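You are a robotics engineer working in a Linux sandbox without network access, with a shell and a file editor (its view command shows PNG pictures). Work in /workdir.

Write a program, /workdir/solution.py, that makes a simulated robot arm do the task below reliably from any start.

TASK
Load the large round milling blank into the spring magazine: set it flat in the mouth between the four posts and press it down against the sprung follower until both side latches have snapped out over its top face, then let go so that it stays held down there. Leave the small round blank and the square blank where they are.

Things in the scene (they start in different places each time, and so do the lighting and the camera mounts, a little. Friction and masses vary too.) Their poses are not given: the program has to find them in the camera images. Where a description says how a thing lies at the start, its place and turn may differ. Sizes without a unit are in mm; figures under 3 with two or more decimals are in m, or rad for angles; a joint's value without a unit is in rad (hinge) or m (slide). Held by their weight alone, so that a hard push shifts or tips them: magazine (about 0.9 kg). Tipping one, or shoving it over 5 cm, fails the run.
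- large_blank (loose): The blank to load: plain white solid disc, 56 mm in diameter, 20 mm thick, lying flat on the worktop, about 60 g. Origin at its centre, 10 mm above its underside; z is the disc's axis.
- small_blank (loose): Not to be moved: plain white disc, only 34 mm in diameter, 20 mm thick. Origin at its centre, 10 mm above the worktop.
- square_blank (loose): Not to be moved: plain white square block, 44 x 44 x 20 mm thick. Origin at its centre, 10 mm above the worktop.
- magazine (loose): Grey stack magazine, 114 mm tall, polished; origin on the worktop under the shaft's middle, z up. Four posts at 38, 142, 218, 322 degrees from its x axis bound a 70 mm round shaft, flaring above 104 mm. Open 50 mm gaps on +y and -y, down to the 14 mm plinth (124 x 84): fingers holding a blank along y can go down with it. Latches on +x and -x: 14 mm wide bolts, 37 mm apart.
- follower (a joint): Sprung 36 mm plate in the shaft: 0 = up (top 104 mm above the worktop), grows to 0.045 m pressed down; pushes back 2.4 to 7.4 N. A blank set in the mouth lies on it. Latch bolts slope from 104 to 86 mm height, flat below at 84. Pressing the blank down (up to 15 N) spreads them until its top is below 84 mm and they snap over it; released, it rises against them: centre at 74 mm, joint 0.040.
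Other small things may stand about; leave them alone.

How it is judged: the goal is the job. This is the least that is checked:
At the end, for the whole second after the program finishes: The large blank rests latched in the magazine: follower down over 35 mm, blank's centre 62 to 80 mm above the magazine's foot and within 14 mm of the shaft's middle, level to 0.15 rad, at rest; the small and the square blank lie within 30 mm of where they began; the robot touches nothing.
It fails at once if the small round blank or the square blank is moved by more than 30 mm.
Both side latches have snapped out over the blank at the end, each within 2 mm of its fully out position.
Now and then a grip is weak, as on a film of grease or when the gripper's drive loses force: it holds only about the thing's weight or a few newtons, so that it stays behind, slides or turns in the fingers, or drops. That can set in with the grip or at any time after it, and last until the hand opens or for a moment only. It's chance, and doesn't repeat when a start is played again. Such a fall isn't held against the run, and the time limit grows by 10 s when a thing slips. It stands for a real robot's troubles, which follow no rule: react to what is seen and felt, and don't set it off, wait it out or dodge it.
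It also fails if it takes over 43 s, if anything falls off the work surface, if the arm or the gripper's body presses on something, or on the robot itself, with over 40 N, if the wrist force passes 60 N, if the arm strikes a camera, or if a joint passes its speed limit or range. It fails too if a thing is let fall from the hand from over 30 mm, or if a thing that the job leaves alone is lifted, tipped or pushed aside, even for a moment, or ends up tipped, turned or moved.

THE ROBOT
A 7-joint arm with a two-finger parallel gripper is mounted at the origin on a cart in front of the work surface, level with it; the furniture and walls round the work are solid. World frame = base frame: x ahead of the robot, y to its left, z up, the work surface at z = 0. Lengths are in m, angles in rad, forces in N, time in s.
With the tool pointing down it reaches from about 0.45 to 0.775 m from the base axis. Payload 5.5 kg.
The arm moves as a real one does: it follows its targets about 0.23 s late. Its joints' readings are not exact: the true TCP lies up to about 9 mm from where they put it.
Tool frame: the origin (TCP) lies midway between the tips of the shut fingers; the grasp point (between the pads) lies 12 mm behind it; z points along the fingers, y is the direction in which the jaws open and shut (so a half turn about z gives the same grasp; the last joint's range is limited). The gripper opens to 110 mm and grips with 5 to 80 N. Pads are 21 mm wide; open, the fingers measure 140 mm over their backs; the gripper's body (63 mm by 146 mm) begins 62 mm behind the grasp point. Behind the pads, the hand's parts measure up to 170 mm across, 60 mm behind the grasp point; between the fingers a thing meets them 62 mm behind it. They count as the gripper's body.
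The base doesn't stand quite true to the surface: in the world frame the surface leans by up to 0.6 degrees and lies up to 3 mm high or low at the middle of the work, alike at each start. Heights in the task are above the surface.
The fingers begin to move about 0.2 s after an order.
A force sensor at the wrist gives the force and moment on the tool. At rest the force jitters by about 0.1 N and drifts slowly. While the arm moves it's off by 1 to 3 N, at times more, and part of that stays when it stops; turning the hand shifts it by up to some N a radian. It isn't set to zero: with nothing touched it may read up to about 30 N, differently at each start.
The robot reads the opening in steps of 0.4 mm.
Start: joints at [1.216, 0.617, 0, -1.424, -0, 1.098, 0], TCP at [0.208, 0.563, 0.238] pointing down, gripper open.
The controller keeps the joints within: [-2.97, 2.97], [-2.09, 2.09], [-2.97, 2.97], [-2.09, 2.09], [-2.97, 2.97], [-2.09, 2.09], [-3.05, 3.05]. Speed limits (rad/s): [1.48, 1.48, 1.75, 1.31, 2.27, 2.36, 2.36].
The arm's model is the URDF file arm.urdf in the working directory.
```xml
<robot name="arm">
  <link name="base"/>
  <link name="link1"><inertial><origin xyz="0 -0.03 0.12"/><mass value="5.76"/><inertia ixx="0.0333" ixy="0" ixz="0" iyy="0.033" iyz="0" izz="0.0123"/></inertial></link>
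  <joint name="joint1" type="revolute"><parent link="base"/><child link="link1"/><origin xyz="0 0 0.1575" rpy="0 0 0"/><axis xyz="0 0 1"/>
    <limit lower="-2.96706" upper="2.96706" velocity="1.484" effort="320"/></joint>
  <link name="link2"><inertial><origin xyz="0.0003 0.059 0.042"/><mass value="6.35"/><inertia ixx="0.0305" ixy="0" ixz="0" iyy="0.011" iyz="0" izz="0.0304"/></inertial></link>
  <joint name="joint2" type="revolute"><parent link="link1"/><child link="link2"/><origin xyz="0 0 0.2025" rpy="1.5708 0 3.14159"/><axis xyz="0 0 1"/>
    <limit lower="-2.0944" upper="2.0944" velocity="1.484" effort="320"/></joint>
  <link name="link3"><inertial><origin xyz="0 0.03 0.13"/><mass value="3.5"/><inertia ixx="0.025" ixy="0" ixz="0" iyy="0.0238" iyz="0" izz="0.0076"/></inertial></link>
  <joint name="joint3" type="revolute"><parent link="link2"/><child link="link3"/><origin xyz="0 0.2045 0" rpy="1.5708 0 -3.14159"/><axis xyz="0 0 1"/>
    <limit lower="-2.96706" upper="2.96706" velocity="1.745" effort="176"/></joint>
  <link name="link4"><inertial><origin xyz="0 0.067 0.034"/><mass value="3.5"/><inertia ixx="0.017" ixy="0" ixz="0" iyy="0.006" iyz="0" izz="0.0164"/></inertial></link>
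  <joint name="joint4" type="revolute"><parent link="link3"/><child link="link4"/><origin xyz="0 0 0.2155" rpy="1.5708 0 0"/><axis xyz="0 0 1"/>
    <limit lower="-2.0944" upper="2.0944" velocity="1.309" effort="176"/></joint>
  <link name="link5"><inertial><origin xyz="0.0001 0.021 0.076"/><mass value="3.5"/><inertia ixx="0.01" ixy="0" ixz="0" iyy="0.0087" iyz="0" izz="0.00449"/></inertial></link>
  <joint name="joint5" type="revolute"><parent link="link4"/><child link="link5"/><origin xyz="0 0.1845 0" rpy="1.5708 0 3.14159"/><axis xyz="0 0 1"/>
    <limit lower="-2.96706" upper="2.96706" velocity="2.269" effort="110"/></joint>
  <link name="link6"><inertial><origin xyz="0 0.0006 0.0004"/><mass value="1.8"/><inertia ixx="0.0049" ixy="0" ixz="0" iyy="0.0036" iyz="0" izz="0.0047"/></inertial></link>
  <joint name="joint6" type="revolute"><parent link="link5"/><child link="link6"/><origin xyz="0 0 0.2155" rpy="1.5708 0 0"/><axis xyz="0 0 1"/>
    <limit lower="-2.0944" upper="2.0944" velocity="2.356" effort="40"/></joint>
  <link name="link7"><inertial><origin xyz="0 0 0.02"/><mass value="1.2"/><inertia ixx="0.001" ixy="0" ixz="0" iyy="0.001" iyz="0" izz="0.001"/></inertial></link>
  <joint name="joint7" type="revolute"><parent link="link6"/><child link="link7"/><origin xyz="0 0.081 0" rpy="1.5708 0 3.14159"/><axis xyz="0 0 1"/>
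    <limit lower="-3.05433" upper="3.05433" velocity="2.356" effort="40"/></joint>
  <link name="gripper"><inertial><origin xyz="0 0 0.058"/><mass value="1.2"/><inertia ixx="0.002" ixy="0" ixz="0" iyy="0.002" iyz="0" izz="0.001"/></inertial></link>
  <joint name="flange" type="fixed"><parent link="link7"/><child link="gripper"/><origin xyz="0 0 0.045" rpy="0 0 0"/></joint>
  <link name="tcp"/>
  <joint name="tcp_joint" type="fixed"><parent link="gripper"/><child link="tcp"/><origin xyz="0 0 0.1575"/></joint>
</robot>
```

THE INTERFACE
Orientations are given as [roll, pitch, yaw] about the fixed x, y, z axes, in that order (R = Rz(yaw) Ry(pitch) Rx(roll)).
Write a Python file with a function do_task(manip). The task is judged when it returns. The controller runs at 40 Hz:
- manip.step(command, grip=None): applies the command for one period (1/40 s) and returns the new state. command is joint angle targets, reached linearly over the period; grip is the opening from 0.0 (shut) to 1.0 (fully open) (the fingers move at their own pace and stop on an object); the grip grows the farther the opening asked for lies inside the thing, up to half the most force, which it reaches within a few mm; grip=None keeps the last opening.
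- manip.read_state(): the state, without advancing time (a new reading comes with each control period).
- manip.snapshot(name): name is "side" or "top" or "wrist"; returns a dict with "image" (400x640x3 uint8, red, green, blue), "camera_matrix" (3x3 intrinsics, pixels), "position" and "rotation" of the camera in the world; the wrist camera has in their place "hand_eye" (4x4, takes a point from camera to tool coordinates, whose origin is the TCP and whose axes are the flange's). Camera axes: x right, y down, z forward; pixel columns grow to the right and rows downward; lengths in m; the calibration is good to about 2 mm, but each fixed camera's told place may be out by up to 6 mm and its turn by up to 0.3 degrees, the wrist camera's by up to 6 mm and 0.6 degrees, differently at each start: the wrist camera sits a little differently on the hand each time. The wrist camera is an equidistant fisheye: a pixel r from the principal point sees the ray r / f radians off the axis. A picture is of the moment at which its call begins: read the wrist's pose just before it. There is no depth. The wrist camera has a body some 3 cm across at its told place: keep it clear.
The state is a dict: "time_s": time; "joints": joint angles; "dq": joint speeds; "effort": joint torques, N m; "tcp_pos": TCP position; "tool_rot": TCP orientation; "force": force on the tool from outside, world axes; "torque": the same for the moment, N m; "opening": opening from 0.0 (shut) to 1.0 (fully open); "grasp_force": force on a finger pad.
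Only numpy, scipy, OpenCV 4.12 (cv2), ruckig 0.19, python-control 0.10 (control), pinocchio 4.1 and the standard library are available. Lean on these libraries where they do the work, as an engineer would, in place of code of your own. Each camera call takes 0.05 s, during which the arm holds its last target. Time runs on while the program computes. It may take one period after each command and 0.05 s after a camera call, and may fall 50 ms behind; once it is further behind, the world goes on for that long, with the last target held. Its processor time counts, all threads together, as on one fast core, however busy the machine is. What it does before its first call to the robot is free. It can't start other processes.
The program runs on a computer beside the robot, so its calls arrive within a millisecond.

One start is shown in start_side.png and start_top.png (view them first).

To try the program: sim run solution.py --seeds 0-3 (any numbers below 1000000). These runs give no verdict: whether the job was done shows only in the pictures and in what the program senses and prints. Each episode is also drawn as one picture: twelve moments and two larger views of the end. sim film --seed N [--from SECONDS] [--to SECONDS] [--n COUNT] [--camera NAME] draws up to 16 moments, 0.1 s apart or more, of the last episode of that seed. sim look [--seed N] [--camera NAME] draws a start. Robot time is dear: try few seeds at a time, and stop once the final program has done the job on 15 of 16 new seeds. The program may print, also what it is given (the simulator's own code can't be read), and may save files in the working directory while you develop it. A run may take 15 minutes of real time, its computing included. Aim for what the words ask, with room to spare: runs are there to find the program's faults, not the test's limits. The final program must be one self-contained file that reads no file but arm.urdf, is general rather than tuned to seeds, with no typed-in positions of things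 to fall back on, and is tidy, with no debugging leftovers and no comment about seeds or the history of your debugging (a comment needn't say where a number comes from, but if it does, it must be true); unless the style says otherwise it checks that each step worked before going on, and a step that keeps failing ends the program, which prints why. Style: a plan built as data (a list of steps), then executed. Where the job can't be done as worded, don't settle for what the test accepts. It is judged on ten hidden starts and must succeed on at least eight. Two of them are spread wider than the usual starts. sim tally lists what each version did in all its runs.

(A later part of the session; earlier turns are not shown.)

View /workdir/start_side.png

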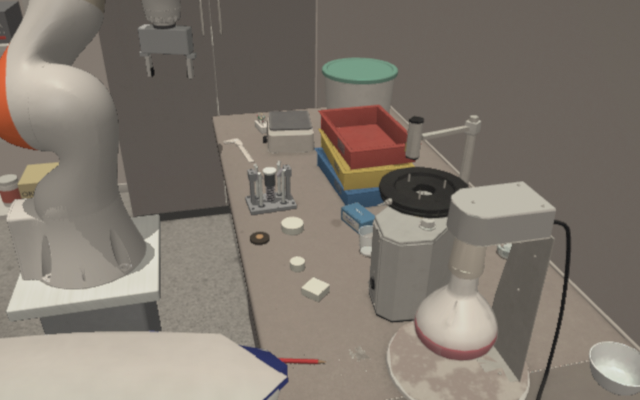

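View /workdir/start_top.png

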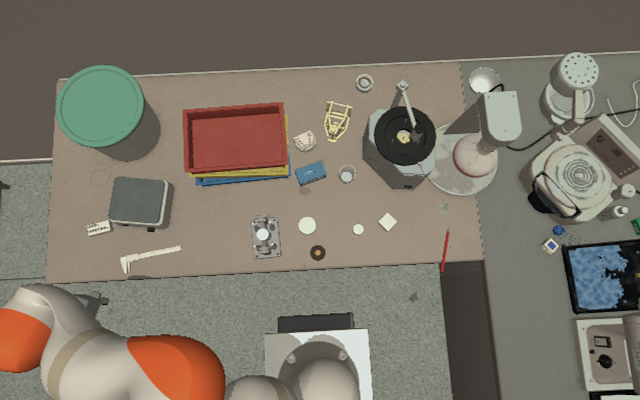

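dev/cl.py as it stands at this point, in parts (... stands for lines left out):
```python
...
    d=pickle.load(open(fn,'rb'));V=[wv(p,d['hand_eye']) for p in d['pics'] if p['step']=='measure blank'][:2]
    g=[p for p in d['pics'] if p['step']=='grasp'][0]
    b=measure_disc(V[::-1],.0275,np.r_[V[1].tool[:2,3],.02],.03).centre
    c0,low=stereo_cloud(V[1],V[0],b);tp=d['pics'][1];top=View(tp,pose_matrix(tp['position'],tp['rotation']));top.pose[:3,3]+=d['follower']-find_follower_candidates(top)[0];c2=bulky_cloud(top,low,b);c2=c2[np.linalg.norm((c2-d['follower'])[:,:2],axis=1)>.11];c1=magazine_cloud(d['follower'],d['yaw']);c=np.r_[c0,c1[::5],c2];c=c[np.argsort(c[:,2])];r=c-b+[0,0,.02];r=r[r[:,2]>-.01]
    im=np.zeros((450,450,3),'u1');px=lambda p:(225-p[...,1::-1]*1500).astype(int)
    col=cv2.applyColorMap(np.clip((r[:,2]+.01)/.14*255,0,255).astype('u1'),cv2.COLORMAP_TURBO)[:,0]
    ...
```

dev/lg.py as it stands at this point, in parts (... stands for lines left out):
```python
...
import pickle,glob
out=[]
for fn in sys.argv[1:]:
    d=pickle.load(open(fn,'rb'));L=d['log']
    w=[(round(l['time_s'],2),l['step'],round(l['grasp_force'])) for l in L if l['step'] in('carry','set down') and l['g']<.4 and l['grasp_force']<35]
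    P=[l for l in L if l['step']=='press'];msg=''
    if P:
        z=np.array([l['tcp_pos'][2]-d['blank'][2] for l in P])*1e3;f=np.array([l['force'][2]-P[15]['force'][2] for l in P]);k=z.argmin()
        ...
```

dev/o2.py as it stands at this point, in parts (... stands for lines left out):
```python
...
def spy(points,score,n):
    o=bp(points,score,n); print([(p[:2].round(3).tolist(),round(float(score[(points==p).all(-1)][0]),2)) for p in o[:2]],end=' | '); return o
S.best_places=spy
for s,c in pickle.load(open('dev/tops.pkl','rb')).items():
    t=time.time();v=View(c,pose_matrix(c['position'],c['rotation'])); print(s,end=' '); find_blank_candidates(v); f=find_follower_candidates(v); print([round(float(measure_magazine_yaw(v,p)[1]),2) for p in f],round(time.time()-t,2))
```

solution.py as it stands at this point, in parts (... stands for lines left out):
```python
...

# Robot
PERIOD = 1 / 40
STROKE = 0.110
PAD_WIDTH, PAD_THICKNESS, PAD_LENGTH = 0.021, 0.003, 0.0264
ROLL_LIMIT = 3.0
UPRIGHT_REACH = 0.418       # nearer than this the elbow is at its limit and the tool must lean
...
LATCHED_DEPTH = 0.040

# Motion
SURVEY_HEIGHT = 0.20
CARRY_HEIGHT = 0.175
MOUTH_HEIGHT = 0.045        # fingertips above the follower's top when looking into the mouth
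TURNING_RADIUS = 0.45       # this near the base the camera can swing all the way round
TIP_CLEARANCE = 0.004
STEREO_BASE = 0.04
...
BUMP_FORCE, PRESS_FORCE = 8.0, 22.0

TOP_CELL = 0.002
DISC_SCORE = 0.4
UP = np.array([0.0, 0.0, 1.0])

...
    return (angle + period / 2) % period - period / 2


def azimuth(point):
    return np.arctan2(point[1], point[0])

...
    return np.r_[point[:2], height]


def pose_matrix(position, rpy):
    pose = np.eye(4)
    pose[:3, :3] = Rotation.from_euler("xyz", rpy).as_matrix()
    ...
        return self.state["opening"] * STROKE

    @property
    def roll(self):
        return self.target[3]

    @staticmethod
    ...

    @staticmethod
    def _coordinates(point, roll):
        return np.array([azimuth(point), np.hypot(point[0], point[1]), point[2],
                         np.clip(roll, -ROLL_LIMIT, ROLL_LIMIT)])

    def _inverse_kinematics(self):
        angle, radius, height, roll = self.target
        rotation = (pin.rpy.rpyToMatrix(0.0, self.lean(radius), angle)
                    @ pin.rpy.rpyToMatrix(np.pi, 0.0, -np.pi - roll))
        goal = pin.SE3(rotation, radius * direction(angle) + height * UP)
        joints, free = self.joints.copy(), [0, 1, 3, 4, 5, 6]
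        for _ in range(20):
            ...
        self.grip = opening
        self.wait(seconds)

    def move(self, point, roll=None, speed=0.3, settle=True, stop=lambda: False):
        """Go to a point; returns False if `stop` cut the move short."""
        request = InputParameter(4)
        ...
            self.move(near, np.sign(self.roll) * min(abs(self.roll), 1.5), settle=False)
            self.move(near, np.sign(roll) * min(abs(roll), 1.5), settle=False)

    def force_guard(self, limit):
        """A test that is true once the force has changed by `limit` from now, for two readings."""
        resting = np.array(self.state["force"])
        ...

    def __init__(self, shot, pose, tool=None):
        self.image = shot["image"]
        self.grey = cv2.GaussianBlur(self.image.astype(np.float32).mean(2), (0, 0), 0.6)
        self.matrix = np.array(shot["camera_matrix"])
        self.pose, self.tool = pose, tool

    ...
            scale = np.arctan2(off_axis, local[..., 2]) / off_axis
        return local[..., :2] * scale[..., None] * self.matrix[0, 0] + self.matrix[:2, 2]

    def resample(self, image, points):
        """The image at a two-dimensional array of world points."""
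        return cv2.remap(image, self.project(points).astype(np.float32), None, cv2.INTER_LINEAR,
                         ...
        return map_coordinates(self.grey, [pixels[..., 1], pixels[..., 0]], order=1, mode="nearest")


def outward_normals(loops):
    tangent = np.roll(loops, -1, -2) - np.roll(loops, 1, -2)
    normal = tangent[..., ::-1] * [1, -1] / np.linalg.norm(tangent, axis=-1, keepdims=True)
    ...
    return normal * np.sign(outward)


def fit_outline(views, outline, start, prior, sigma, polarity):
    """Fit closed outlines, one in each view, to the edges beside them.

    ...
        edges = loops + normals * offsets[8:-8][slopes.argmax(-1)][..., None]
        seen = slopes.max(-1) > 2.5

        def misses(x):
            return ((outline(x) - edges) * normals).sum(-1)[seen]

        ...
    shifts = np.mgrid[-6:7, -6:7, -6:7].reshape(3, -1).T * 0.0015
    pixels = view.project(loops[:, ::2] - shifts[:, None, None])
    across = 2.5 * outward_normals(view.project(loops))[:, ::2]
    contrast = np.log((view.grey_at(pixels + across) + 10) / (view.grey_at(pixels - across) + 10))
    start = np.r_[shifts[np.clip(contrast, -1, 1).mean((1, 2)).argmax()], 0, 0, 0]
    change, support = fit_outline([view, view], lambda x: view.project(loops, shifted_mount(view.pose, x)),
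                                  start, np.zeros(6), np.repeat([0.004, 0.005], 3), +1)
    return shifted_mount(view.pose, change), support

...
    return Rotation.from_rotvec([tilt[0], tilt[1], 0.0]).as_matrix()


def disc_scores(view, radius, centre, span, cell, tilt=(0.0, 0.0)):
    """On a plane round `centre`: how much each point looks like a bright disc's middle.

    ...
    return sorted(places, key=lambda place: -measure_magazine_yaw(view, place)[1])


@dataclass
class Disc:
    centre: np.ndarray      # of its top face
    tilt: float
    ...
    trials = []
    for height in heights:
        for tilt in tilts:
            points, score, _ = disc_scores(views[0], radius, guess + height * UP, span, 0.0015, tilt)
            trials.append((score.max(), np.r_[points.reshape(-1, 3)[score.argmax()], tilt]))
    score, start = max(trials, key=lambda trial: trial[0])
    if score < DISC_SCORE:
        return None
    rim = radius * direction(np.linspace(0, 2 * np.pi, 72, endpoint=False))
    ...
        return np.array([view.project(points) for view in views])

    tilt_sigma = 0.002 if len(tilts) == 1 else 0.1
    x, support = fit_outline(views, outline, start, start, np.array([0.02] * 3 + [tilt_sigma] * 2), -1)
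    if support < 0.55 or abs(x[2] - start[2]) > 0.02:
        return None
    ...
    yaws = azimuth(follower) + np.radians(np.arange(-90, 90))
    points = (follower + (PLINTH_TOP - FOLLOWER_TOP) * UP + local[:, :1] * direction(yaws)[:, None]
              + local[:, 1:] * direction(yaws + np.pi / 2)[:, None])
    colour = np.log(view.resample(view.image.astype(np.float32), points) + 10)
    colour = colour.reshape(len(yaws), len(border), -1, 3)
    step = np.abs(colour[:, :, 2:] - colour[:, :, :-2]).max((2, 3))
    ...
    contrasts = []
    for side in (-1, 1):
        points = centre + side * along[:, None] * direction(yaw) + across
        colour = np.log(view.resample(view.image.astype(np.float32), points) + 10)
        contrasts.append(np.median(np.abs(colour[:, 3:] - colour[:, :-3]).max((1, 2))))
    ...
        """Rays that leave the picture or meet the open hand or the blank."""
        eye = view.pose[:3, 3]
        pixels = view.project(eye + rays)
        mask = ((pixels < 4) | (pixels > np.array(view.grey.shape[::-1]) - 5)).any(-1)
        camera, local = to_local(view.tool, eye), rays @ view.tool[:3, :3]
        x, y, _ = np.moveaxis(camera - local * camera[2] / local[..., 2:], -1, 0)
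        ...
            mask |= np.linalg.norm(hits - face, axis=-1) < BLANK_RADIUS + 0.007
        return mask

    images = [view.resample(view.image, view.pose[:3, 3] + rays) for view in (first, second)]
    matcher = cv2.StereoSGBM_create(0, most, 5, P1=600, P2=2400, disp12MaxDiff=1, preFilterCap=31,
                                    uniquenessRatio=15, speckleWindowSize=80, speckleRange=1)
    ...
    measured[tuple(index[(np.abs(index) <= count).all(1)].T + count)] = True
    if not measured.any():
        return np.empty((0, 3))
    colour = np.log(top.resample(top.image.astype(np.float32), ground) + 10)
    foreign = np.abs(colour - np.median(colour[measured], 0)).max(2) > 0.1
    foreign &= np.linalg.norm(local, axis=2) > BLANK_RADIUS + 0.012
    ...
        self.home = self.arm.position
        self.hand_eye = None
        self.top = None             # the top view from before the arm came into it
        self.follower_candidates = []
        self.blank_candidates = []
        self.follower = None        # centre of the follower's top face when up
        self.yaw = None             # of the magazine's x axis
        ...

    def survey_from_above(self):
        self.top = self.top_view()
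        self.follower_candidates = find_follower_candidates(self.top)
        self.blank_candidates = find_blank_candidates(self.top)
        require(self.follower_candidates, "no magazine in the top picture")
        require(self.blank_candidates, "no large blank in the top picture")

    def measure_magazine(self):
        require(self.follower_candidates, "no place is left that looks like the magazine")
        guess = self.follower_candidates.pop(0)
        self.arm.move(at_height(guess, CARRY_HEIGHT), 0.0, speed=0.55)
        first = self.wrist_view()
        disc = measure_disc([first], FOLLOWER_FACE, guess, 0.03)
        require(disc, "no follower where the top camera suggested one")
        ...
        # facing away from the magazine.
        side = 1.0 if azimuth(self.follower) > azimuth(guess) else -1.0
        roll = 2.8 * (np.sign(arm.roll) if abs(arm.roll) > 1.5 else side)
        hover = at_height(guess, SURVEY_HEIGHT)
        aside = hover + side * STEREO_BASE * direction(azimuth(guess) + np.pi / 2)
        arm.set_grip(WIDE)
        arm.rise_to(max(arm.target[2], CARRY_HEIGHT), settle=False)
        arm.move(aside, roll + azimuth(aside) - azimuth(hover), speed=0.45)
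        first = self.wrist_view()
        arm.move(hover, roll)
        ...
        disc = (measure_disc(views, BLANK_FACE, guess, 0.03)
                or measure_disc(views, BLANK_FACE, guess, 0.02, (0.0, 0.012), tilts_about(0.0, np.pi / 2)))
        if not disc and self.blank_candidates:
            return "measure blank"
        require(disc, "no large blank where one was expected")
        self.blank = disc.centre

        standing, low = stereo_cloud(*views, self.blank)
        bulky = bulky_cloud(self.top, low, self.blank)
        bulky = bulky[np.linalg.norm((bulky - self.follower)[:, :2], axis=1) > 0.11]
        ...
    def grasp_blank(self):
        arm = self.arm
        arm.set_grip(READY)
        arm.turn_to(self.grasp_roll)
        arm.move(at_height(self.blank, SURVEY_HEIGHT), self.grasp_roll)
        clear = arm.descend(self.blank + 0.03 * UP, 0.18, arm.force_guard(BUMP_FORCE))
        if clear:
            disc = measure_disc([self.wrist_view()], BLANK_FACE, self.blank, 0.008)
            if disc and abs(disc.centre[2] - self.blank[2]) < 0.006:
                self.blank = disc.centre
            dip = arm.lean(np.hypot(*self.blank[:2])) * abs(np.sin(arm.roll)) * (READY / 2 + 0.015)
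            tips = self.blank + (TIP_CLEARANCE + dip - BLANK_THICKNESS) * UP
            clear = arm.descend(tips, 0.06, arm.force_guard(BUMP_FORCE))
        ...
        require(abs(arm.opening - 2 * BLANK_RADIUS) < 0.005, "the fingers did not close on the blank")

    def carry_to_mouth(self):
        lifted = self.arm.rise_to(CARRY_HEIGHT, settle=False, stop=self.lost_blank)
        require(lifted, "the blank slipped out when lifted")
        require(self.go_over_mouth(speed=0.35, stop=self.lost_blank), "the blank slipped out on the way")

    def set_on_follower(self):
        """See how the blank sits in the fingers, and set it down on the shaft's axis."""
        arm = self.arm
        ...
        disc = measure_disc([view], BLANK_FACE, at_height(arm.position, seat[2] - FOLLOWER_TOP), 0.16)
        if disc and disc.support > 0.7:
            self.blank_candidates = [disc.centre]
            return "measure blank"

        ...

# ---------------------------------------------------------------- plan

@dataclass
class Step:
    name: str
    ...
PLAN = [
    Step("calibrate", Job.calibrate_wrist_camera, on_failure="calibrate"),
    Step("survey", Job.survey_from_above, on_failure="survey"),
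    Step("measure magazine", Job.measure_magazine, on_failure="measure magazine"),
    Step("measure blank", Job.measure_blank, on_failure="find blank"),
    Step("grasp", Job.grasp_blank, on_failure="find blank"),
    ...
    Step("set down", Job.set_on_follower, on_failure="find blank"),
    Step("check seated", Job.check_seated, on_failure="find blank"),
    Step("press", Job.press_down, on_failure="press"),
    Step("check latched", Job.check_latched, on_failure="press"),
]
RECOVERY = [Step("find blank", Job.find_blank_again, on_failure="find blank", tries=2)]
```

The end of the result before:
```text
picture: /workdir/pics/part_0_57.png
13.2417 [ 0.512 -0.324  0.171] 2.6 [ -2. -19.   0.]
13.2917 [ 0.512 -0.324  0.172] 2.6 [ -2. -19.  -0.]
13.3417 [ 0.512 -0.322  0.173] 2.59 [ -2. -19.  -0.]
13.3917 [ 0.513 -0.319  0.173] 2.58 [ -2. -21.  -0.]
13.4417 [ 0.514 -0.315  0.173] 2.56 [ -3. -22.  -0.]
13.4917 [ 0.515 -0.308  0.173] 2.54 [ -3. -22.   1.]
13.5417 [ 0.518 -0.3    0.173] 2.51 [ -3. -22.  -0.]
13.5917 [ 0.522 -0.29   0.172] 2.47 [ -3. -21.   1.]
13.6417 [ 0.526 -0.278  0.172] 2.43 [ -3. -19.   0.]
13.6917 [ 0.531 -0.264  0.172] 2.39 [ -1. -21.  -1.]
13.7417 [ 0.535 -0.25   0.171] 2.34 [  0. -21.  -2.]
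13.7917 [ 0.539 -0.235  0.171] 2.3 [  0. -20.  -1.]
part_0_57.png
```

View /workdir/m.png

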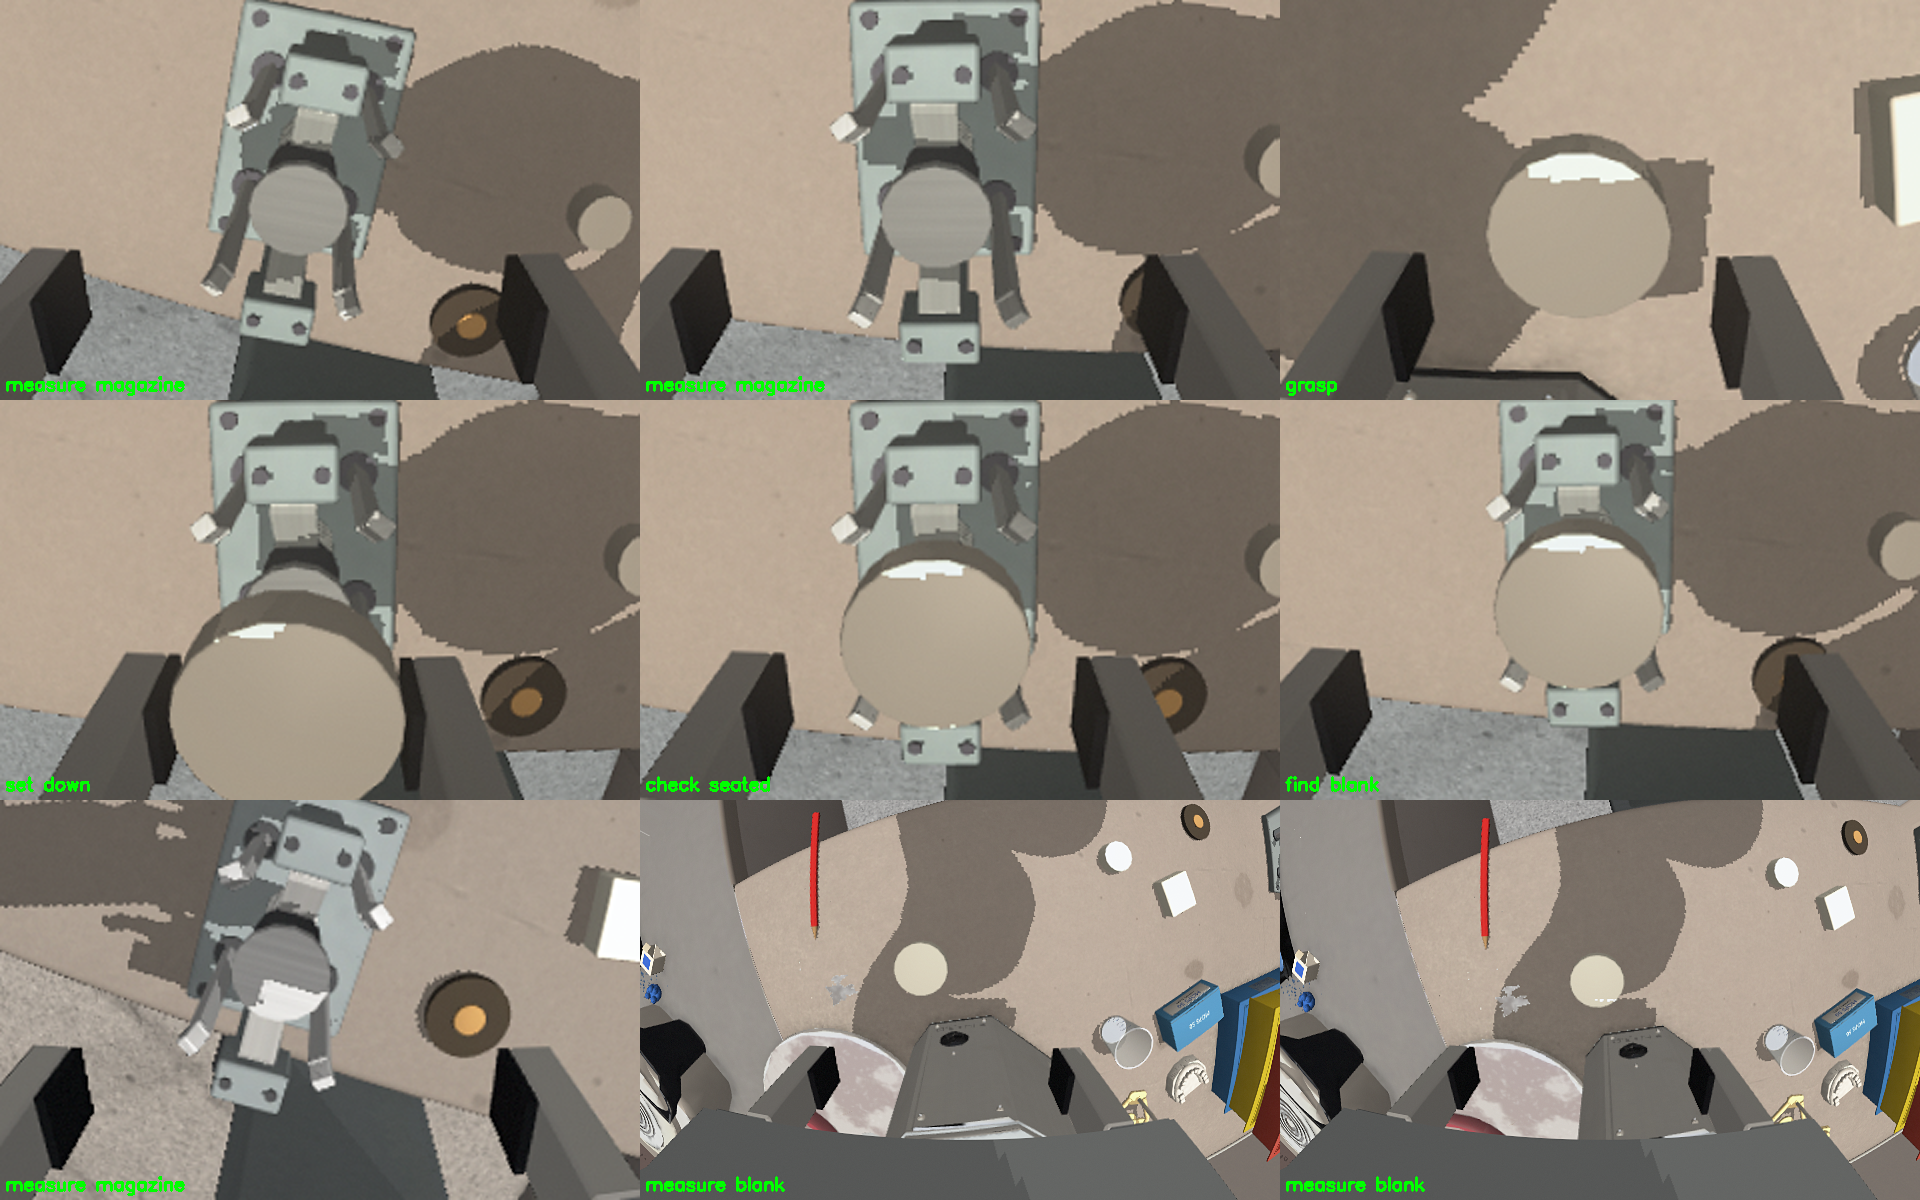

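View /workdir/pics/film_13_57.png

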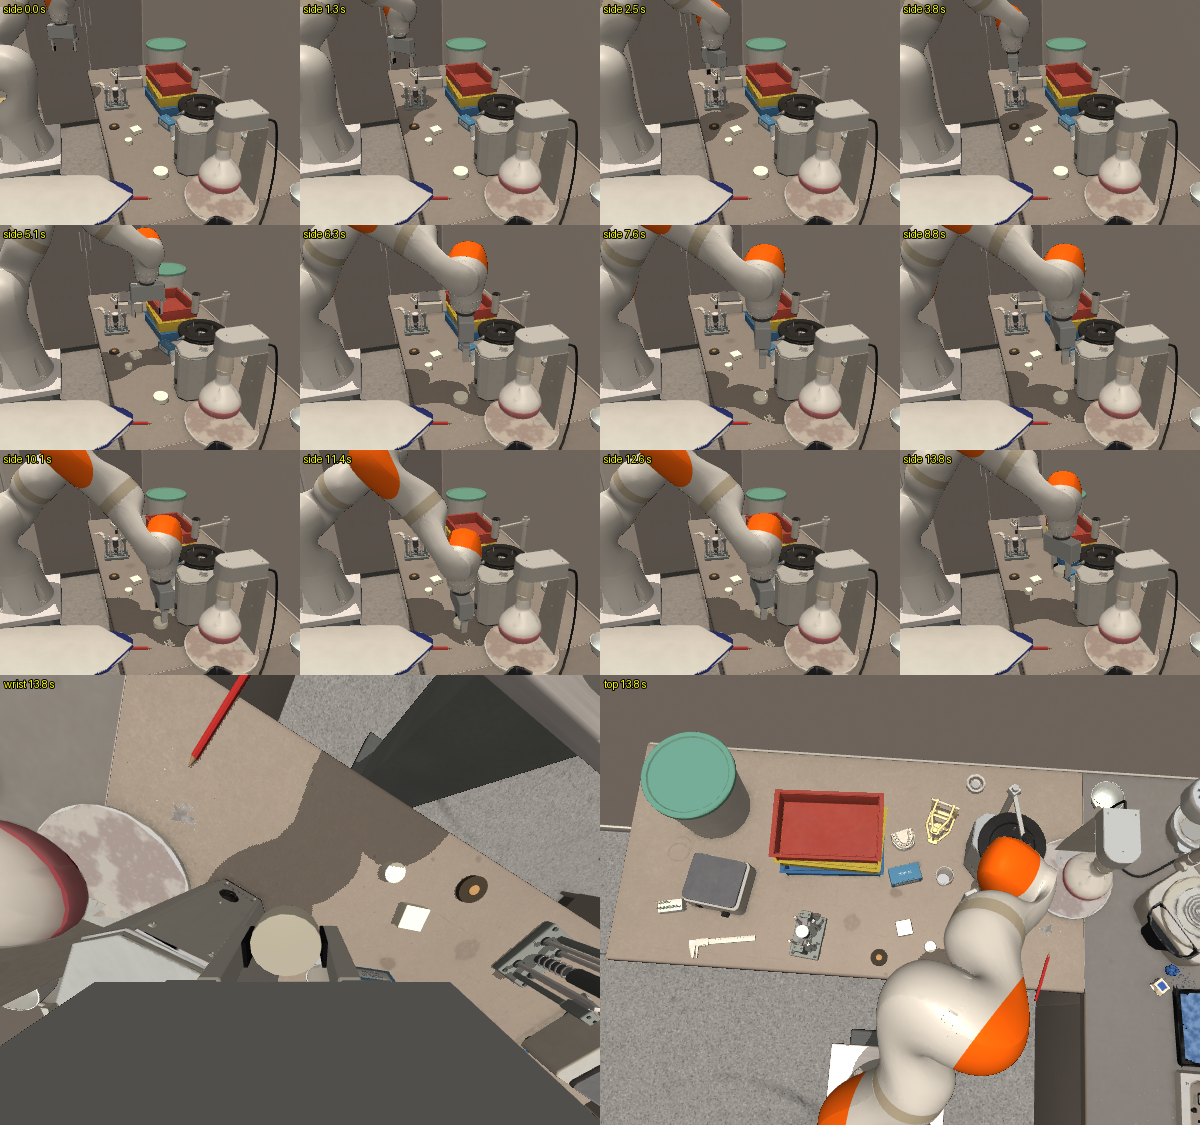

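```bash
cd /workdir; python3 - <<'E'
s=open('solution.py').read()
def rep(a,b):
    global s
    assert s.count(a)==1,(a,s.count(a)); s=s.replace(a,b)
def between(a,b,new):
    global s
    i=s.index(a); j=s.index(b,i); s=s[:i]+new+s[j:]
rep("TURNING_RADIUS = 0.45       # this near the base the camera can swing all the way round","SWING_RADIUS = 0.50         # within this the hand can swing and turn clear of the bench's back")
rep("CARRY_HEIGHT = 0.175\n",""); s=s.replace("CARRY_HEIGHT","SURVEY_HEIGHT").replace("SURVEY_HEIGHT","TRAVEL_HEIGHT")
rep("STROKE = 0.110\n","BLEND = 0.3                 # seconds by which one leg of a move overlaps the next\nSTROKE = 0.110\n")
between('    def move(self','    def force_guard','''    def follow(self, waypoints, speed=0.3, settle=True, stop=lambda: False):
        """Pass (point, roll) waypoints with rounded corners; False if `stop` cut the move short."""
        origin = previous = self.target
        legs, end = [], 0.0
        for point, roll in waypoints:
            goal = self._coordinates(point, roll)
            request = InputParameter(4)
            request.target_position = goal - previous
            request.max_velocity = [min(speed / goal[1], 1.0), min(speed, 0.2), min(speed, 0.25), 1.8]
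            request.max_acceleration = [2.0, 0.8, 0.8, 5.0]
            request.max_jerk = [12.0, 6.0, 6.0, 30.0]
            leg = Trajectory(4)
            Ruckig(4).calculate(request, leg)
            start = max(0.0, end - min(BLEND, leg.duration / 2))
            legs.append((start, leg))
            previous, end = goal, start + leg.duration
        for t in np.arange(PERIOD, end + (1.0 if settle else PERIOD), PERIOD):
            self.target = origin + np.sum([leg.at_time(np.clip(t - start, 0, leg.duration))[0]
                                           for start, leg in legs], axis=0)
            self.tick()
            if stop():
                return False
            if t > end and np.abs(self.state["joints"] - self.joints).max() < 0.002:
                break
        return True

    def move(self, point, roll=None, **options):
        return self.follow([(point, self.roll if roll is None else roll)], **options)

    def rise_to(self, height, **options):
        return self.move(at_height(self.aim, height), **options)

    def way_out(self):
        """Waypoints straight up to the travel height, then straight in to the swing radius."""
        above = at_height(self.aim, TRAVEL_HEIGHT)
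        return [(above, self.roll), (within(above, SWING_RADIUS), self.roll)]

''')
rep('''    @property
    def roll(self):''','''    @property
    def aim(self):
        return self.target[1] * direction(self.target[0]) + self.target[2] * UP

    @property
    def roll(self):''')
rep("angle, radius, height, roll = self.target","angle, radius, _, roll = self.target")
rep("pin.SE3(rotation, radius * direction(angle) + height * UP)","pin.SE3(rotation, self.aim)")
rep('''def pose_matrix(''','''def reach(point):
    return np.hypot(point[..., 0], point[..., 1])


def within(point, radius):
    """The point, drawn in towards the base if it lies beyond `radius`."""
    return np.r_[point[:2] * min(1.0, radius / reach(point)), point[2]]


def pose_matrix(''')
between("def wrap(","def azimuth","")
rep("np.array([azimuth(point), np.hypot(point[0], point[1]), point[2],\n                         np.clip","np.array([azimuth(point), reach(point), point[2], np.clip")
rep("arm.lean(np.hypot(*self.blank[:2]))","arm.lean(reach(self.blank))")

# vision
rep('''        self.grey = cv2.GaussianBlur(self.image.astype(np.float32).mean(2), (0, 0), 0.6)
''','''        self.colour = cv2.GaussianBlur(self.image.astype(np.float32), (0, 0), 0.6)
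''')
between('    def resample(self','def outward_normals','''    def colour_at(self, pixels):
        return np.stack([map_coordinates(channel, [pixels[..., 1], pixels[..., 0]], order=1, mode="nearest")
                         for channel in np.moveaxis(self.colour, 2, 0)], -1)

    def resample(self, points):
        """The picture at a two-dimensional array of world points."""
        return cv2.remap(self.image, self.project(points).astype(np.float32), None, cv2.INTER_LINEAR,
                         borderMode=cv2.BORDER_REPLICATE)


def log_colour(colour):
    """Colour on a scale whose differences do not depend on how bright the light is."""
    return np.log(colour.astype(np.float32) + 10)


''')
between('def fit_outline','        def misses','''def fit_outline(views, outline, start, prior, sigma):
    """Fit closed outlines, one in each view, to the edges beside them, of either sign.

    outline(x) gives their pixels. Returns x and the share of the outline that lies on an edge.
    """
    x = np.array(start, float)
    for window in (4.0, 2.5, 2.0):
        loops = outline(x)
        normals = outward_normals(loops)
        offsets = np.arange(-window - 1, window + 1.01, 0.125)
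        lines = loops[:, :, None] + normals[:, :, None] * offsets[:, None]
        profiles = np.array([view.colour_at(line) for view, line in zip(views, lines)])
        slopes = np.linalg.norm(gaussian_filter1d(profiles, 3, axis=2, order=1), axis=3) / 0.125
        slopes, offsets = slopes[..., 8:-8], offsets[8:-8]
        edges = loops + normals * offsets[slopes.argmax(-1)][..., None]
        seen = slopes.max(-1) > 4.0

''')
rep('''    contrast = np.log((view.grey_at(pixels + across) + 10) / (view.grey_at(pixels - across) + 10))
''','''    contrast = (log_colour(view.colour_at(pixels + across)) - log_colour(view.colour_at(pixels - across))).mean(-1)
''')
rep("np.repeat([0.004, 0.005], 3), +1)","np.repeat([0.004, 0.004], 3))"); rep("[tilt_sigma] * 2), -1)","[tilt_sigma] * 2))")
between('def disc_scores','@dataclass\nclass Disc','''def rim_scores(view, radius, centre, span, cell, tilt=(0.0, 0.0)):
    """On a plane round `centre`: how well edges follow a circle of this radius about each point.

    Only the edges' direction counts, since a white disc in shadow can be darker than what lies
    behind it. Returns the points, their scores (at most 1) and the plane's log colour.
    """
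    count = np.ceil((np.broadcast_to(span, 2) + radius) / cell).astype(int) + 3
    local = np.mgrid[-count[0]:count[0] + 1, -count[1]:count[1] + 1].transpose(1, 2, 0) * cell
    points = centre + local @ tilt_matrix(tilt)[:, :2].T
    colour = cv2.GaussianBlur(log_colour(view.resample(points)), (0, 0), 0.8)
    gradient = (cv2.Sobel(colour, -1, 0, 1) + 1j * cv2.Sobel(colour, -1, 1, 0)) / 8
    doubled = (gradient ** 2).mean(2) / ((np.abs(gradient) ** 2).mean(2) + 0.012 ** 2)

    steps = np.arange(-int(radius / cell) - 2, int(radius / cell) + 3)
    spoke = steps[:, None] + 1j * steps
    ring = np.exp(-0.5 * ((np.abs(spoke) - radius / cell) / 0.6) ** 2)
    kernel = ring / ring.sum() * np.exp(2j * np.angle(spoke))
    score = sum(cv2.filter2D(part(doubled).astype(np.float32), -1, part(kernel).astype(np.float32))
                for part in (np.real, np.imag))
    score[(np.abs(local) > span).any(-1)] = -1
    return points, score, colour


def find_white_discs(view, radius, height):
    """(score, place) of the likeliest discs ahead of the arm that are evenly brighter than the worktop."""
    points, score, colour = rim_scores(view, radius, [0.55, 0, height], (0.22, 0.5), TOP_CELL)
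    size = (round(1.2 * radius / TOP_CELL),) * 2
    level = colour.mean(2) - np.median(colour.mean(2))
    score += 0.5 * (np.minimum(cv2.blur(level, size) / 0.25, 1) - 1)
    peaks = (score == maximum_filter(score, 21)) & (score > RIM_SCORE) & (reach(points) < MAX_REACH - 0.05)
    return sorted(zip(score[peaks], points[peaks]), key=lambda found: -found[0])[:8]


def find_blank_candidates(view):
    return [place for _, place in find_white_discs(view, BLANK_RADIUS, BLANK_THICKNESS)[:3]]


def find_follower(view):
    """The disc of the follower's size that best shows a plinth beneath it, or None."""
    found = [(score + 2 * measure_magazine_yaw(view, place)[1], place)
             for score, place in find_white_discs(view, FOLLOWER_RADIUS, FOLLOWER_TOP)]
    return max(found, key=lambda item: item[0])[1] if found else None


''')
rep("disc_scores(views[0], radius, guess + height * UP, span, 0.0015, tilt)","rim_scores(views[0], radius, guess + height * UP, span, 0.00125, tilt)")
rep("DISC_SCORE = 0.4","RIM_SCORE = 0.3"); rep("score < DISC_SCORE","score < RIM_SCORE")
rep("np.log(view.resample(view.image.astype(np.float32), points) + 10)\n    colour = colour.reshape(","log_colour(view.resample(points)).reshape(")
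rep("np.log(view.resample(view.image.astype(np.float32), points) + 10)","log_colour(view.resample(points))")
rep("np.log(top.resample(top.image.astype(np.float32), ground) + 10)","log_colour(top.resample(ground))")
rep("view.resample(view.image, view.pose","view.resample(view.pose"); rep("view.grey.shape[::-1]","view.image.shape[1::-1]")

# steps
rep("        self.follower_candidates = []\n","        self.follower_guess = None\n")
rep('''        self.follower_candidates = find_follower_candidates(self.top)''','''        self.follower_guess = find_follower(self.top)''')
rep('''require(self.follower_candidates, "no magazine in''','''require(self.follower_guess is not None, "no magazine in''')
between('    def measure_magazine(self)','        first = self.wrist_view()','''    def measure_magazine(self):
        guess = self.follower_guess
        # Each try turns the hand a little further, which moves its shadow.
        self.arm.move(at_height(guess, TRAVEL_HEIGHT - 0.02), self.arm.roll + 0.4, speed=0.55)
''')
between('''        hover = at_height(guess, TRAVEL_HEIGHT)''','''        self.blank = disc.centre

        standing''','''        hover = at_height(guess, TRAVEL_HEIGHT)
        outward = direction(azimuth(guess))
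        aside = hover + STEREO_BASE * outward * (1 if reach(hover) < UPRIGHT_REACH + STEREO_BASE else -1)
        arm.set_grip(WIDE)
        arm.follow(arm.way_out() + [(within(aside, SWING_RADIUS), roll)], speed=0.5)
        first = self.wrist_view()
        disc = (measure_disc([first], BLANK_FACE, guess, 0.03)
                or measure_disc([first], BLANK_FACE, guess, 0.02, (0.0, 0.012), tilts_about(0.0, np.pi / 2)))
        if not disc and self.blank_candidates:
            return "measure blank"
        require(disc, "no large blank where one was expected")
        if reach(aside) > SWING_RADIUS + 0.015:
            arm.move(aside)
            first = self.wrist_view()
        arm.move(hover)
        views = [self.wrist_view(), first]
        disc = measure_disc(views, BLANK_FACE, disc.centre, 0.008) or disc
''')
rep('''        arm.turn_to(self.grasp_roll)
        arm.move(at_height(self.blank, TRAVEL_HEIGHT), self.grasp_roll)
''','''        hover = at_height(self.blank, TRAVEL_HEIGHT)
        detour = []
        if self.grasp_roll * arm.roll < 0:      # the camera has to pass the outer side
            detour = arm.way_out() + [(within(hover, SWING_RADIUS), self.grasp_roll)]
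        arm.follow(detour + [(hover, self.grasp_roll)])
''')
between('        lifted = self.arm.rise_to','    def set_on_follower','''        path = self.arm.way_out() + [(self.follower + MOUTH_HEIGHT * UP, self.mouth_roll)]
        require(self.arm.follow(path, speed=0.35, stop=self.lost_blank), "the blank slipped out")

''')
rep("arm.move(at_height(seat, TRAVEL_HEIGHT), self.mouth_roll)","arm.follow(arm.way_out() + [(at_height(seat, TRAVEL_HEIGHT), self.mouth_roll)])")
open('solution.py','w').write(s)
import re
for f in('dev/cl.py','dev/lg.py'):
    s=open(f).read(); s=re.sub(r"resample\((V\[1\]|v)\.image,","resample(",s).replace("find_follower_candidates(top)[0]","find_follower(top)")
    s=s.replace("    d=pickle.load(open(fn,'rb'));","    d=pickle.load(open(fn,'rb'))\n    if not any(p['step']=='grasp' for p in d['pics']): continue\n    ");open(f,'w').write(s)
E
mv dev/rec/* dev/old
cat > dev/o2.py <<'E'
import sys; sys.path.insert(0,'.')
from solution import *
import pickle,time
for s,c in pickle.load(open('dev/tops.pkl','rb')).items():
    v=View(c,pose_matrix(c['position'],c['rotation']))
    f=sorted([(round(float(a+2*measure_magazine_yaw(v,p)[1]),2),round(float(a),2),p[:2].round(2).tolist()) for a,p in find_white_discs(v,.018,.104)])[::-1]
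    print(s,[(round(float(a),2),p[:2].round(2).tolist()) for a,p in find_white_discs(v,.028,.02)[:2]],'|',f[:2])
E
cat > dev/o3.py <<'E'
import sys; sys.path.insert(0,'.')
import solution as S
from solution import *
import pickle,glob
rs=S.rim_scores;last=[]
def spy(*a): o=rs(*a);last.append(o[1].max());return o
S.rim_scores=spy
for fn in sorted(glob.glob('dev/old/*')+glob.glob('dev/rec/*')):
    d=pickle.load(open(fn,'rb'));p=d['pics'][0]
    he,sup=calibrate_on_pads(View(p,p['hand_eye'],np.eye(4)),p['st']['opening']*.11)
    print(fn[-12:],((he-d['hand_eye'])[:3,3]*1e3).round(1),round(sup,2))
    F=d['follower'] if d['follower'] is not None else np.array([.424,.176,.109])
    for p in d['pics'][2:]:
        if p['name']!='wrist':continue
        t=pose_matrix(p['st']['tcp_pos'],p['st']['tool_rot']);v=View(p,t@he,t);k=p['step'];last.clear()
        if k=='measure magazine': g=F;o=measure_disc([v],FOLLOWER_FACE,at_height(F,.104),.03)
        elif k in('measure blank','grasp'): g=at_height(t[:3,3],.025);o=measure_disc([v],BLANK_FACE,at_height(g,.02),.06)
        elif k=='set down': g=t[:3,3]+.016*UP;o=measure_disc([v],BLANK_FACE,g,.008,(0,-.006,-.012))
        elif k=='check latched': g=F-.02*UP;o=measure_disc([v],BLANK_FACE,g,.008)
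        else: g=F+.02*UP;o=measure_disc([v],BLANK_FACE,g,.012)
        print('   ',k[-7:],o and ((o.centre-g)*1e3).round(1),'%.2f'%max(last),o and round(o.support,2),end=';')
    print()
E
python3 dev/o2.py; python3 dev/o3.py
```

```text
0 [(0.97, [0.51, -0.07]), (0.53, [0.5, 0.01])] | [(2.43, 0.94, [0.48, 0.32]), (1.5, 0.86, [0.6, -0.1])]
1 [(0.97, [0.45, -0.14]), (0.58, [0.51, -0.04])] | [(2.41, 0.87, [0.51, 0.26]), (1.27, 0.41, [0.62, -0.36])]
2 [(0.96, [0.55, -0.05]), (0.53, [0.48, -0.22])] | [(2.26, 0.86, [0.52, 0.19]), (1.59, 0.76, [0.6, -0.11])]
3 [(0.96, [0.48, 0.0]), (0.59, [0.66, -0.11])] | [(2.37, 0.9, [0.45, 0.2]), (1.37, 0.82, [0.63, -0.11])]
4 [(0.93, [0.38, -0.25]), (0.42, [0.52, -0.12])] | [(2.47, 0.88, [0.46, 0.24]), (1.13, 0.42, [0.37, -0.24])]
5 [(0.93, [0.53, -0.22]), (0.45, [0.46, 0.03])] | [(2.51, 0.88, [0.45, 0.21]), (1.49, 0.54, [0.72, 0.01])]
6 [(0.95, [0.4, -0.13]), (0.52, [0.47, -0.21])] | [(2.25, 0.84, [0.51, 0.12]), (1.34, 0.76, [0.4, -0.0])]
7 [(0.96, [0.48, -0.1]), (0.59, [0.47, -0.23])] | [(2.53, 0.92, [0.51, 0.26]), (1.19, 0.8, [0.58, -0.11])]
8 [(0.96, [0.39, -0.24]), (0.54, [0.51, -0.28])] | [(2.59, 0.9, [0.47, 0.25]), (1.3, 0.38, [0.72, 0.02])]
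9 [(0.95, [0.6, -0.12]), (0.51, [0.42, -0.01])] | [(2.31, 0.9, [0.45, 0.1]), (1.5, 0.78, [0.56, -0.04])]
10 [(0.98, [0.58, -0.1]), (0.57, [0.5, -0.25])] | [(2.16, 0.94, [0.48, 0.22]), (1.31, 0.77, [0.54, -0.17])]
11 [(0.98, [0.5, -0.06]), (0.56, [0.46, -0.14])] | [(2.22, 0.88, [0.43, 0.13]), (1.4, 0.71, [0.57, -0.1])]
12 [(0.95, [0.53, -0.22]), (0.47, [0.45, -0.07])] | [(2.5, 0.85, [0.42, 0.19]), (1.24, 0.47, [0.72, 0.02])]
13 [(0.98, [0.45, -0.18]), (0.63, [0.41, 0.02])] | [(2.23, 0.94, [0.43, 0.2]), (1.28, 0.45, [0.62, -0.36])]
14 [(0.96, [0.44, -0.08]), (0.59, [0.51, -0.27])] | [(2.47, 0.9, [0.43, 0.3]), (1.47, 0.47, [0.62, -0.36])]
15 [(0.91, [0.43, -0.09]), (0.51, [0.43, 0.0])] | [(2.37, 0.86, [0.43, 0.2]), (1.42, 0.5, [0.72, 0.02])]
16 [(0.95, [0.45, -0.35]), (0.56, [0.45, -0.09])] | [(2.35, 0.81, [0.52, 0.12]), (1.34, 0.77, [0.4, 0.03])]
17 [(0.97, [0.46, 0.0]), (0.58, [0.51, -0.17])] | [(2.49, 0.91, [0.48, 0.28]), (1.29, 0.86, [0.45, -0.23])]
18 [(0.98, [0.56, -0.11]), (0.51, [0.64, -0.1])] | [(2.53, 0.93, [0.52, 0.25]), (1.34, 0.48, [0.72, -0.01])]
19 [(0.96, [0.52, -0.25]), (0.54, [0.46, -0.14])] | [(2.44, 0.93, [0.51, 0.26]), (1.37, 0.36, [0.62, -0.35])]
20 [(0.98, [0.49, -0.21]), (0.65, [0.67, -0.12])] | [(2.2, 0.85, [0.51, 0.22]), (1.12, 0.89, [0.43, -0.02])]
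21 [(0.96, [0.48, -0.12]), (0.46, [0.45, -0.21])] | [(2.44, 0.87, [0.51, 0.3]), (1.38, 0.5, [0.72, 0.02])]
22 [(0.95, [0.42, -0.03]), (0.59, [0.51, 0.01])] | [(2.57, 0.9, [0.47, 0.11]), (1.27, 0.7, [0.64, -0.09])]
23 [(0.8, [0.45, 0.09]), (0.71, [0.65, -0.13])] | [(2.41, 0.94, [0.51, 0.18]), (1.39, 0.5, [0.43, 0.09])]
24 [(0.92, [0.52, -0.19]), (0.5, [0.5, -0.02])] | [(2.42, 0.84, [0.48, 0.21]), (1.03, 0.71, [0.5, -0.08])]
25 [(0.97, [0.49, -0.11]), (0.64, [0.4, -0.29])] | [(2.33, 0.96, [0.51, 0.2]), (1.58, 0.76, [0.59, -0.09])]
26 [(0.96, [0.43, 0.04]), (0.5, [0.46, -0.1])] | [(2.41, 0.94, [0.49, 0.18]), (1.26, 0.32, [0.62, -0.35])]
27 [(0.97, [0.38, -0.28]), (0.62, [0.48, -0.07])] | [(2.58, 0.87, [0.47, 0.3]), (1.44, 0.39, [0.62, -0.36])]
28 [(0.97, [0.51, -0.1]), (0.56, [0.47, -0.22])] | [(2.48, 0.9, [0.51, 0.22]), (1.36, 0.46, [0.72, 0.02])]
29 [(0.97, [0.44, 0.08]), (0.53, [0.64, -0.1])] | [(2.5, 0.91, [0.5, 0.26]), (1.26, 0.74, [0.62, -0.1])]
30 [(0.97, [0.39, -0.14]), (0.51, [0.48, 0.0])] | [(2.06, 0.79, [0.42, 0.18]), (1.54, 0.59, [0.72, 0.02])]
31 [(0.95, [0.51, 0.04]), (0.55, [0.5, -0.24])] | [(2.59, 0.84, [0.5, 0.16]), (1.37, 0.5, [0.72, 0.02])]
32 [(0.89, [0.4, -0.17]), (0.5, [0.51, -0.25])] | [(2.34, 0.76, [0.5, 0.12]), (1.28, 0.44, [0.72, 0.02])]
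33 [(0.96, [0.55, -0.04]), (0.6, [0.48, -0.23])] | [(2.37, 0.91, [0.47, 0.17]), (1.49, 0.53, [0.72, 0.01])]
34 [(0.96, [0.51, -0.08]), (0.58, [0.48, 0.04])] | [(2.45, 0.92, [0.52, 0.15]), (1.24, 0.81, [0.61, -0.11])]
35 [(0.94, [0.42, -0.3]), (0.54, [0.47, 0.02])] | [(2.54, 0.86, [0.43, 0.34]), (1.2, 0.86, [0.58, -0.12])]
36 [(0.96, [0.42, -0.01]), (0.52, [0.44, -0.13])] | [(2.26, 0.87, [0.41, 0.14]), (1.29, 0.69, [0.58, -0.09])]
37 [(0.96, [0.42, -0.01]), (0.58, [0.5, 0.03])] | [(2.49, 0.88, [0.45, 0.2]), (1.22, 0.83, [0.61, -0.12])]
38 [(0.95, [0.51, -0.25]), (0.49, [0.5, -0.14])] | [(2.39, 0.87, [0.46, 0.15]), (1.24, 0.47, [0.72, 0.0])]
39 [(0.95, [0.47, -0.05]), (0.48, [0.48, -0.24])] | [(2.4, 0.89, [0.47, 0.25]), (1.27, 0.79, [0.62, -0.11])]
40 [(0.96, [0.48, -0.14]), (0.54, [0.46, -0.01])] | [(2.49, 0.92, [0.48, 0.2]), (1.22, 0.79, [0.58, -0.11])]
41 [(0.98, [0.54, 0.1]), (0.53, [0.62, -0.1])] | [(2.56, 0.93, [0.45, 0.35]), (1.3, 0.85, [0.61, -0.1])]
42 [(0.96, [0.54, -0.17]), (0.59, [0.45, -0.02])] | [(2.31, 0.86, [0.51, 0.11]), (1.3, 0.7, [0.59, -0.1])]
43 [(0.96, [0.58, -0.14]), (0.53, [0.44, -0.0])] | [(2.46, 0.92, [0.42, 0.24]), (1.36, 0.73, [0.63, -0.1])]
44 [(0.97, [0.45, 0.13]), (0.66, [0.61, -0.11])] | [(2.32, 0.9, [0.43, 0.26]), (1.63, 0.53, [0.72, 0.01])]
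45 [(0.97, [0.44, -0.33]), (0.57, [0.45, -0.15])] | [(2.25, 0.96, [0.41, 0.3]), (1.52, 0.74, [0.63, -0.1])]
46 [(0.97, [0.49, -0.26]), (0.58, [0.45, -0.0])] | [(2.52, 0.91, [0.42, 0.24]), (1.33, 0.57, [0.72, 0.02])]
47 [(0.98, [0.51, -0.35]), (0.6, [0.5, -0.1])] | [(2.49, 0.93, [0.46, 0.24]), (1.28, 0.38, [0.72, 0.01])]
48 [(0.97, [0.47, -0.27]), (0.49, [0.44, -0.03])] | [(2.56, 0.89, [0.46, 0.34]), (1.36, 0.49, [0.72, 0.02])]
49 [(0.96, [0.49, -0.04]), (0.44, [0.41, -0.02])] | [(2.36, 0.9, [0.51, 0.13]), (1.34, 0.53, [0.4, -0.02])]
50 [(0.98, [0.45, -0.04]), (0.67, [0.6, -0.12])] | [(2.28, 0.86, [0.51, 0.32]), (1.21, 0.71, [0.57, -0.11])]
51 [(0.9, [0.41, -0.09]), (0.52, [0.49, -0.24])] | [(2.53, 0.88, [0.52, 0.17]), (1.12, 0.77, [0.48, -0.14])]
52 [(0.98, [0.45, -0.17]), (0.86, [0.62, -0.09])] | [(2.18, 0.94, [0.43, 0.3]), (1.36, 0.89, [0.43, 0.01])]
53 [(0.97, [0.52, -0.25]), (0.55, [0.47, 0.03])] | [(2.34, 0.9, [0.5, 0.24]), (1.46, 0.45, [0.62, -0.36])]
54 [(0.97, [0.55, -0.14]), (0.44, [0.46, -0.11])] | [(2.36, 0.87, [0.52, 0.15]), (1.22, 0.68, [0.63, -0.1])]
55 [(0.95, [0.46, 0.02]), (0.59, [0.49, -0.22])] | [(2.5, 0.93, [0.47, 0.33]), (1.35, 0.41, [0.63, -0.36])]
56 [(0.97, [0.45, -0.19]), (0.71, [0.6, -0.09])] | [(2.33, 0.95, [0.49, 0.19]), (1.42, 0.81, [0.57, -0.08])]
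57 [(0.98, [0.5, -0.32]), (0.5, [0.48, -0.01])] | [(2.41, 0.93, [0.44, 0.27]), (1.38, 0.46, [0.72, 0.01])]
58 [(0.96, [0.51, -0.21]), (0.49, [0.66, -0.13])] | [(2.32, 0.9, [0.42, 0.27]), (1.25, 0.8, [0.63, -0.12])]
59 [(0.96, [0.52, -0.22]), (0.47, [0.43, -0.01])] | [(2.49, 0.88, [0.42, 0.26]), (1.25, 0.76, [0.62, -0.09])]
75224462.pkl [-0.1 -0.   0. ] 1.0
    agazine [-0.1 -0.  -0.1] 0.96 0.88;    agazine [-0.2  0.1 -0.2] 0.86 0.94;    e blank [  7.  -30.8   1.6] 0.76 0.96;    e blank [0.3 7.8 0.3] 0.78 0.94;    grasp [-1.   0.6  0.4] 0.76 1.0;    et down [ 0.5 -0.1 -3.5] 0.86 0.89;     seated [ 0.4 -0.1 -0.8] 0.88 0.96;    latched [ 0.7 -0.1 -0.5] 0.74 0.79;
81643594.pkl [-0.1 -0.2  0.1] 0.99
    agazine [-0.4 -0.2 -0.9] 0.96 0.93;    agazine [-0.3  0.2 -0.6] 0.96 1.0;    e blank [-13.4 -35.9   1.6] 0.93 1.0;    e blank [ 1.8  0.3 -1. ] 0.97 1.0;    grasp [0.8 0.6 0.1] 0.98 1.0;    et down [-0.2 -0.  -0.2] 0.90 0.93;     seated [-0.1 -0.1 -0.5] 0.95 0.99;    latched [ 0.1 -0.1 -0.5] 0.81 0.82;
96454407.pkl [ 0.1  0.1 -0.1] 1.0
    agazine [ 0.1 -0.1  0.1] 0.94 1.0;    agazine [-0.   0.1 -0. ] 0.94 0.99;    e blank [-14.4 -33.7   0.7] 0.98 1.0;    e blank [-6.5  4.7  0. ] 0.97 0.97;    grasp [0.6 0.4 0. ] 0.83 0.92;    et down [-0.3 -0.1 -0. ] 0.94 0.97;     seated [ 0.1 -0.2  0.8] 0.97 1.0;    latched [ 0.5 -0.2  0.8] 0.80 0.82;
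58435267.pkl [-0.1  0.   0.1] 0.98
    agazine [ 0.  -0.2  0.1] 0.93 0.96;    agazine [-0.3  0.1 -0.6] 0.95 0.94;    e blank [  4.  -34.1  -0.3] 0.98 1.0;    e blank [-6.7  3.9  0.1] 0.98 1.0;    grasp [-1.3  0.3  0.2] 0.73 0.96;    et down [ 0.1 -0.  -4.5] 0.89 0.96;     seated [-0.3 -0.4 -0.5] 0.92 0.97;    latched [-0.4 -0.5 -0.2] 0.72 0.79;
24603279.pkl [-0.  -0.1  0. ] 0.98
    agazine [0.8 0.3 1.5] 0.76 0.75;    agazine [1.5 0.3 2.9] 0.75 0.72;    e blank [-20.  -29.3   0.5] 0.98 1.0;    e blank [ 1.3  4.  -0.1] 0.97 1.0;    grasp [0.4 0.9 0.6] 0.97 1.0;
10293967.pkl [ 0.  -0.1 -0. ] 1.0
    agazine [ 2.3 -1.1  5.5] 0.64 0.79;
91168223.pkl [-0. -0.  0.] 0.98
    agazine [0.1 0.1 0.3] 0.93 0.86;    agazine [ 0.2 -0.   0.4] 0.95 0.81;    e blank [ -8.1 -36.7  -0.9] 0.94 1.0;    e blank [0.5 1.8 0.2] 0.81 0.85;    grasp [ 0.9  0.7 -0.1] 0.95 1.0;    et down [-0.3 -0.   0.3] 0.86 0.9;     seated [ 0.2 -0.1 -0.7] 0.89 0.94;    latched [ 0.9 -0.  -0.5] 0.79 0.82;
03634175.pkl [-0.1 -0.   0.1] 1.0
    agazine [-0.2 -0.2 -0.5] 0.77 0.96;    agazine [0.1 0.2 0.5] 0.69 0.88;    e blank [-19.8 -35.4  -0.5] 0.96 1.0;    e blank [-2.9  0.3  0.6] 0.81 0.94;    grasp [0.4 0.9 0.4] 0.83 0.99;    et down [-0.2 -0.1  0.3] 0.85 0.9;     seated [0.4 0.  1.6] 0.67 0.76;    d blank [0.9 0.  3.1] 0.70 0.76;    d blank [ 0.4 -0.   1.5] 0.68 0.79;     seated [0.5 0.1 1.5] 0.66 0.79;    d blank [0.9 0.  3. ] 0.70 0.76;    d blank [ 0.4 -0.   1.5] 0.68 0.79;     seated [0.5 0.1 1.6] 0.66 0.81;
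48005511.pkl [-0.  -0.1  0.1] 1.0
    agazine [0.5 0.2 1.1] 0.94 0.76;    agazine [ 0.  -0.   0.1] 0.94 0.81;    e blank [ -5.2 -33.2   0.9] 0.98 1.0;    e blank [4.5 5.1 0.2] 0.98 1.0;    grasp [ 1.3  1.2 -0.3] 0.96 0.99;    et down [0.  0.  0.5] 0.91 0.96;     seated [ 0.2 -0.2 -0.2] 0.95 1.0;    latched [ 0.7 -0.   0.3] 0.68 0.76;
22175072.pkl [-0.  -0.1  0. ] 1.0
    agazine [-0.  -0.   0.2] 0.98 0.94;    agazine [-0.2  0.2 -0.6] 0.96 0.89;    e blank [-14.6 -26.6   1. ] 0.98 0.99;    e blank [ 0.  10.   1.4] 0.98 1.0;    grasp [0.1 1.1 0.7] 0.96 1.0;    et down [-0.2 -0.  -0.4] 0.93 0.92;     seated [ 0.3 -0.1 -0.6] 0.94 1.0;    latched [ 0.4  0.1 -0.7] 0.79 0.85;
```

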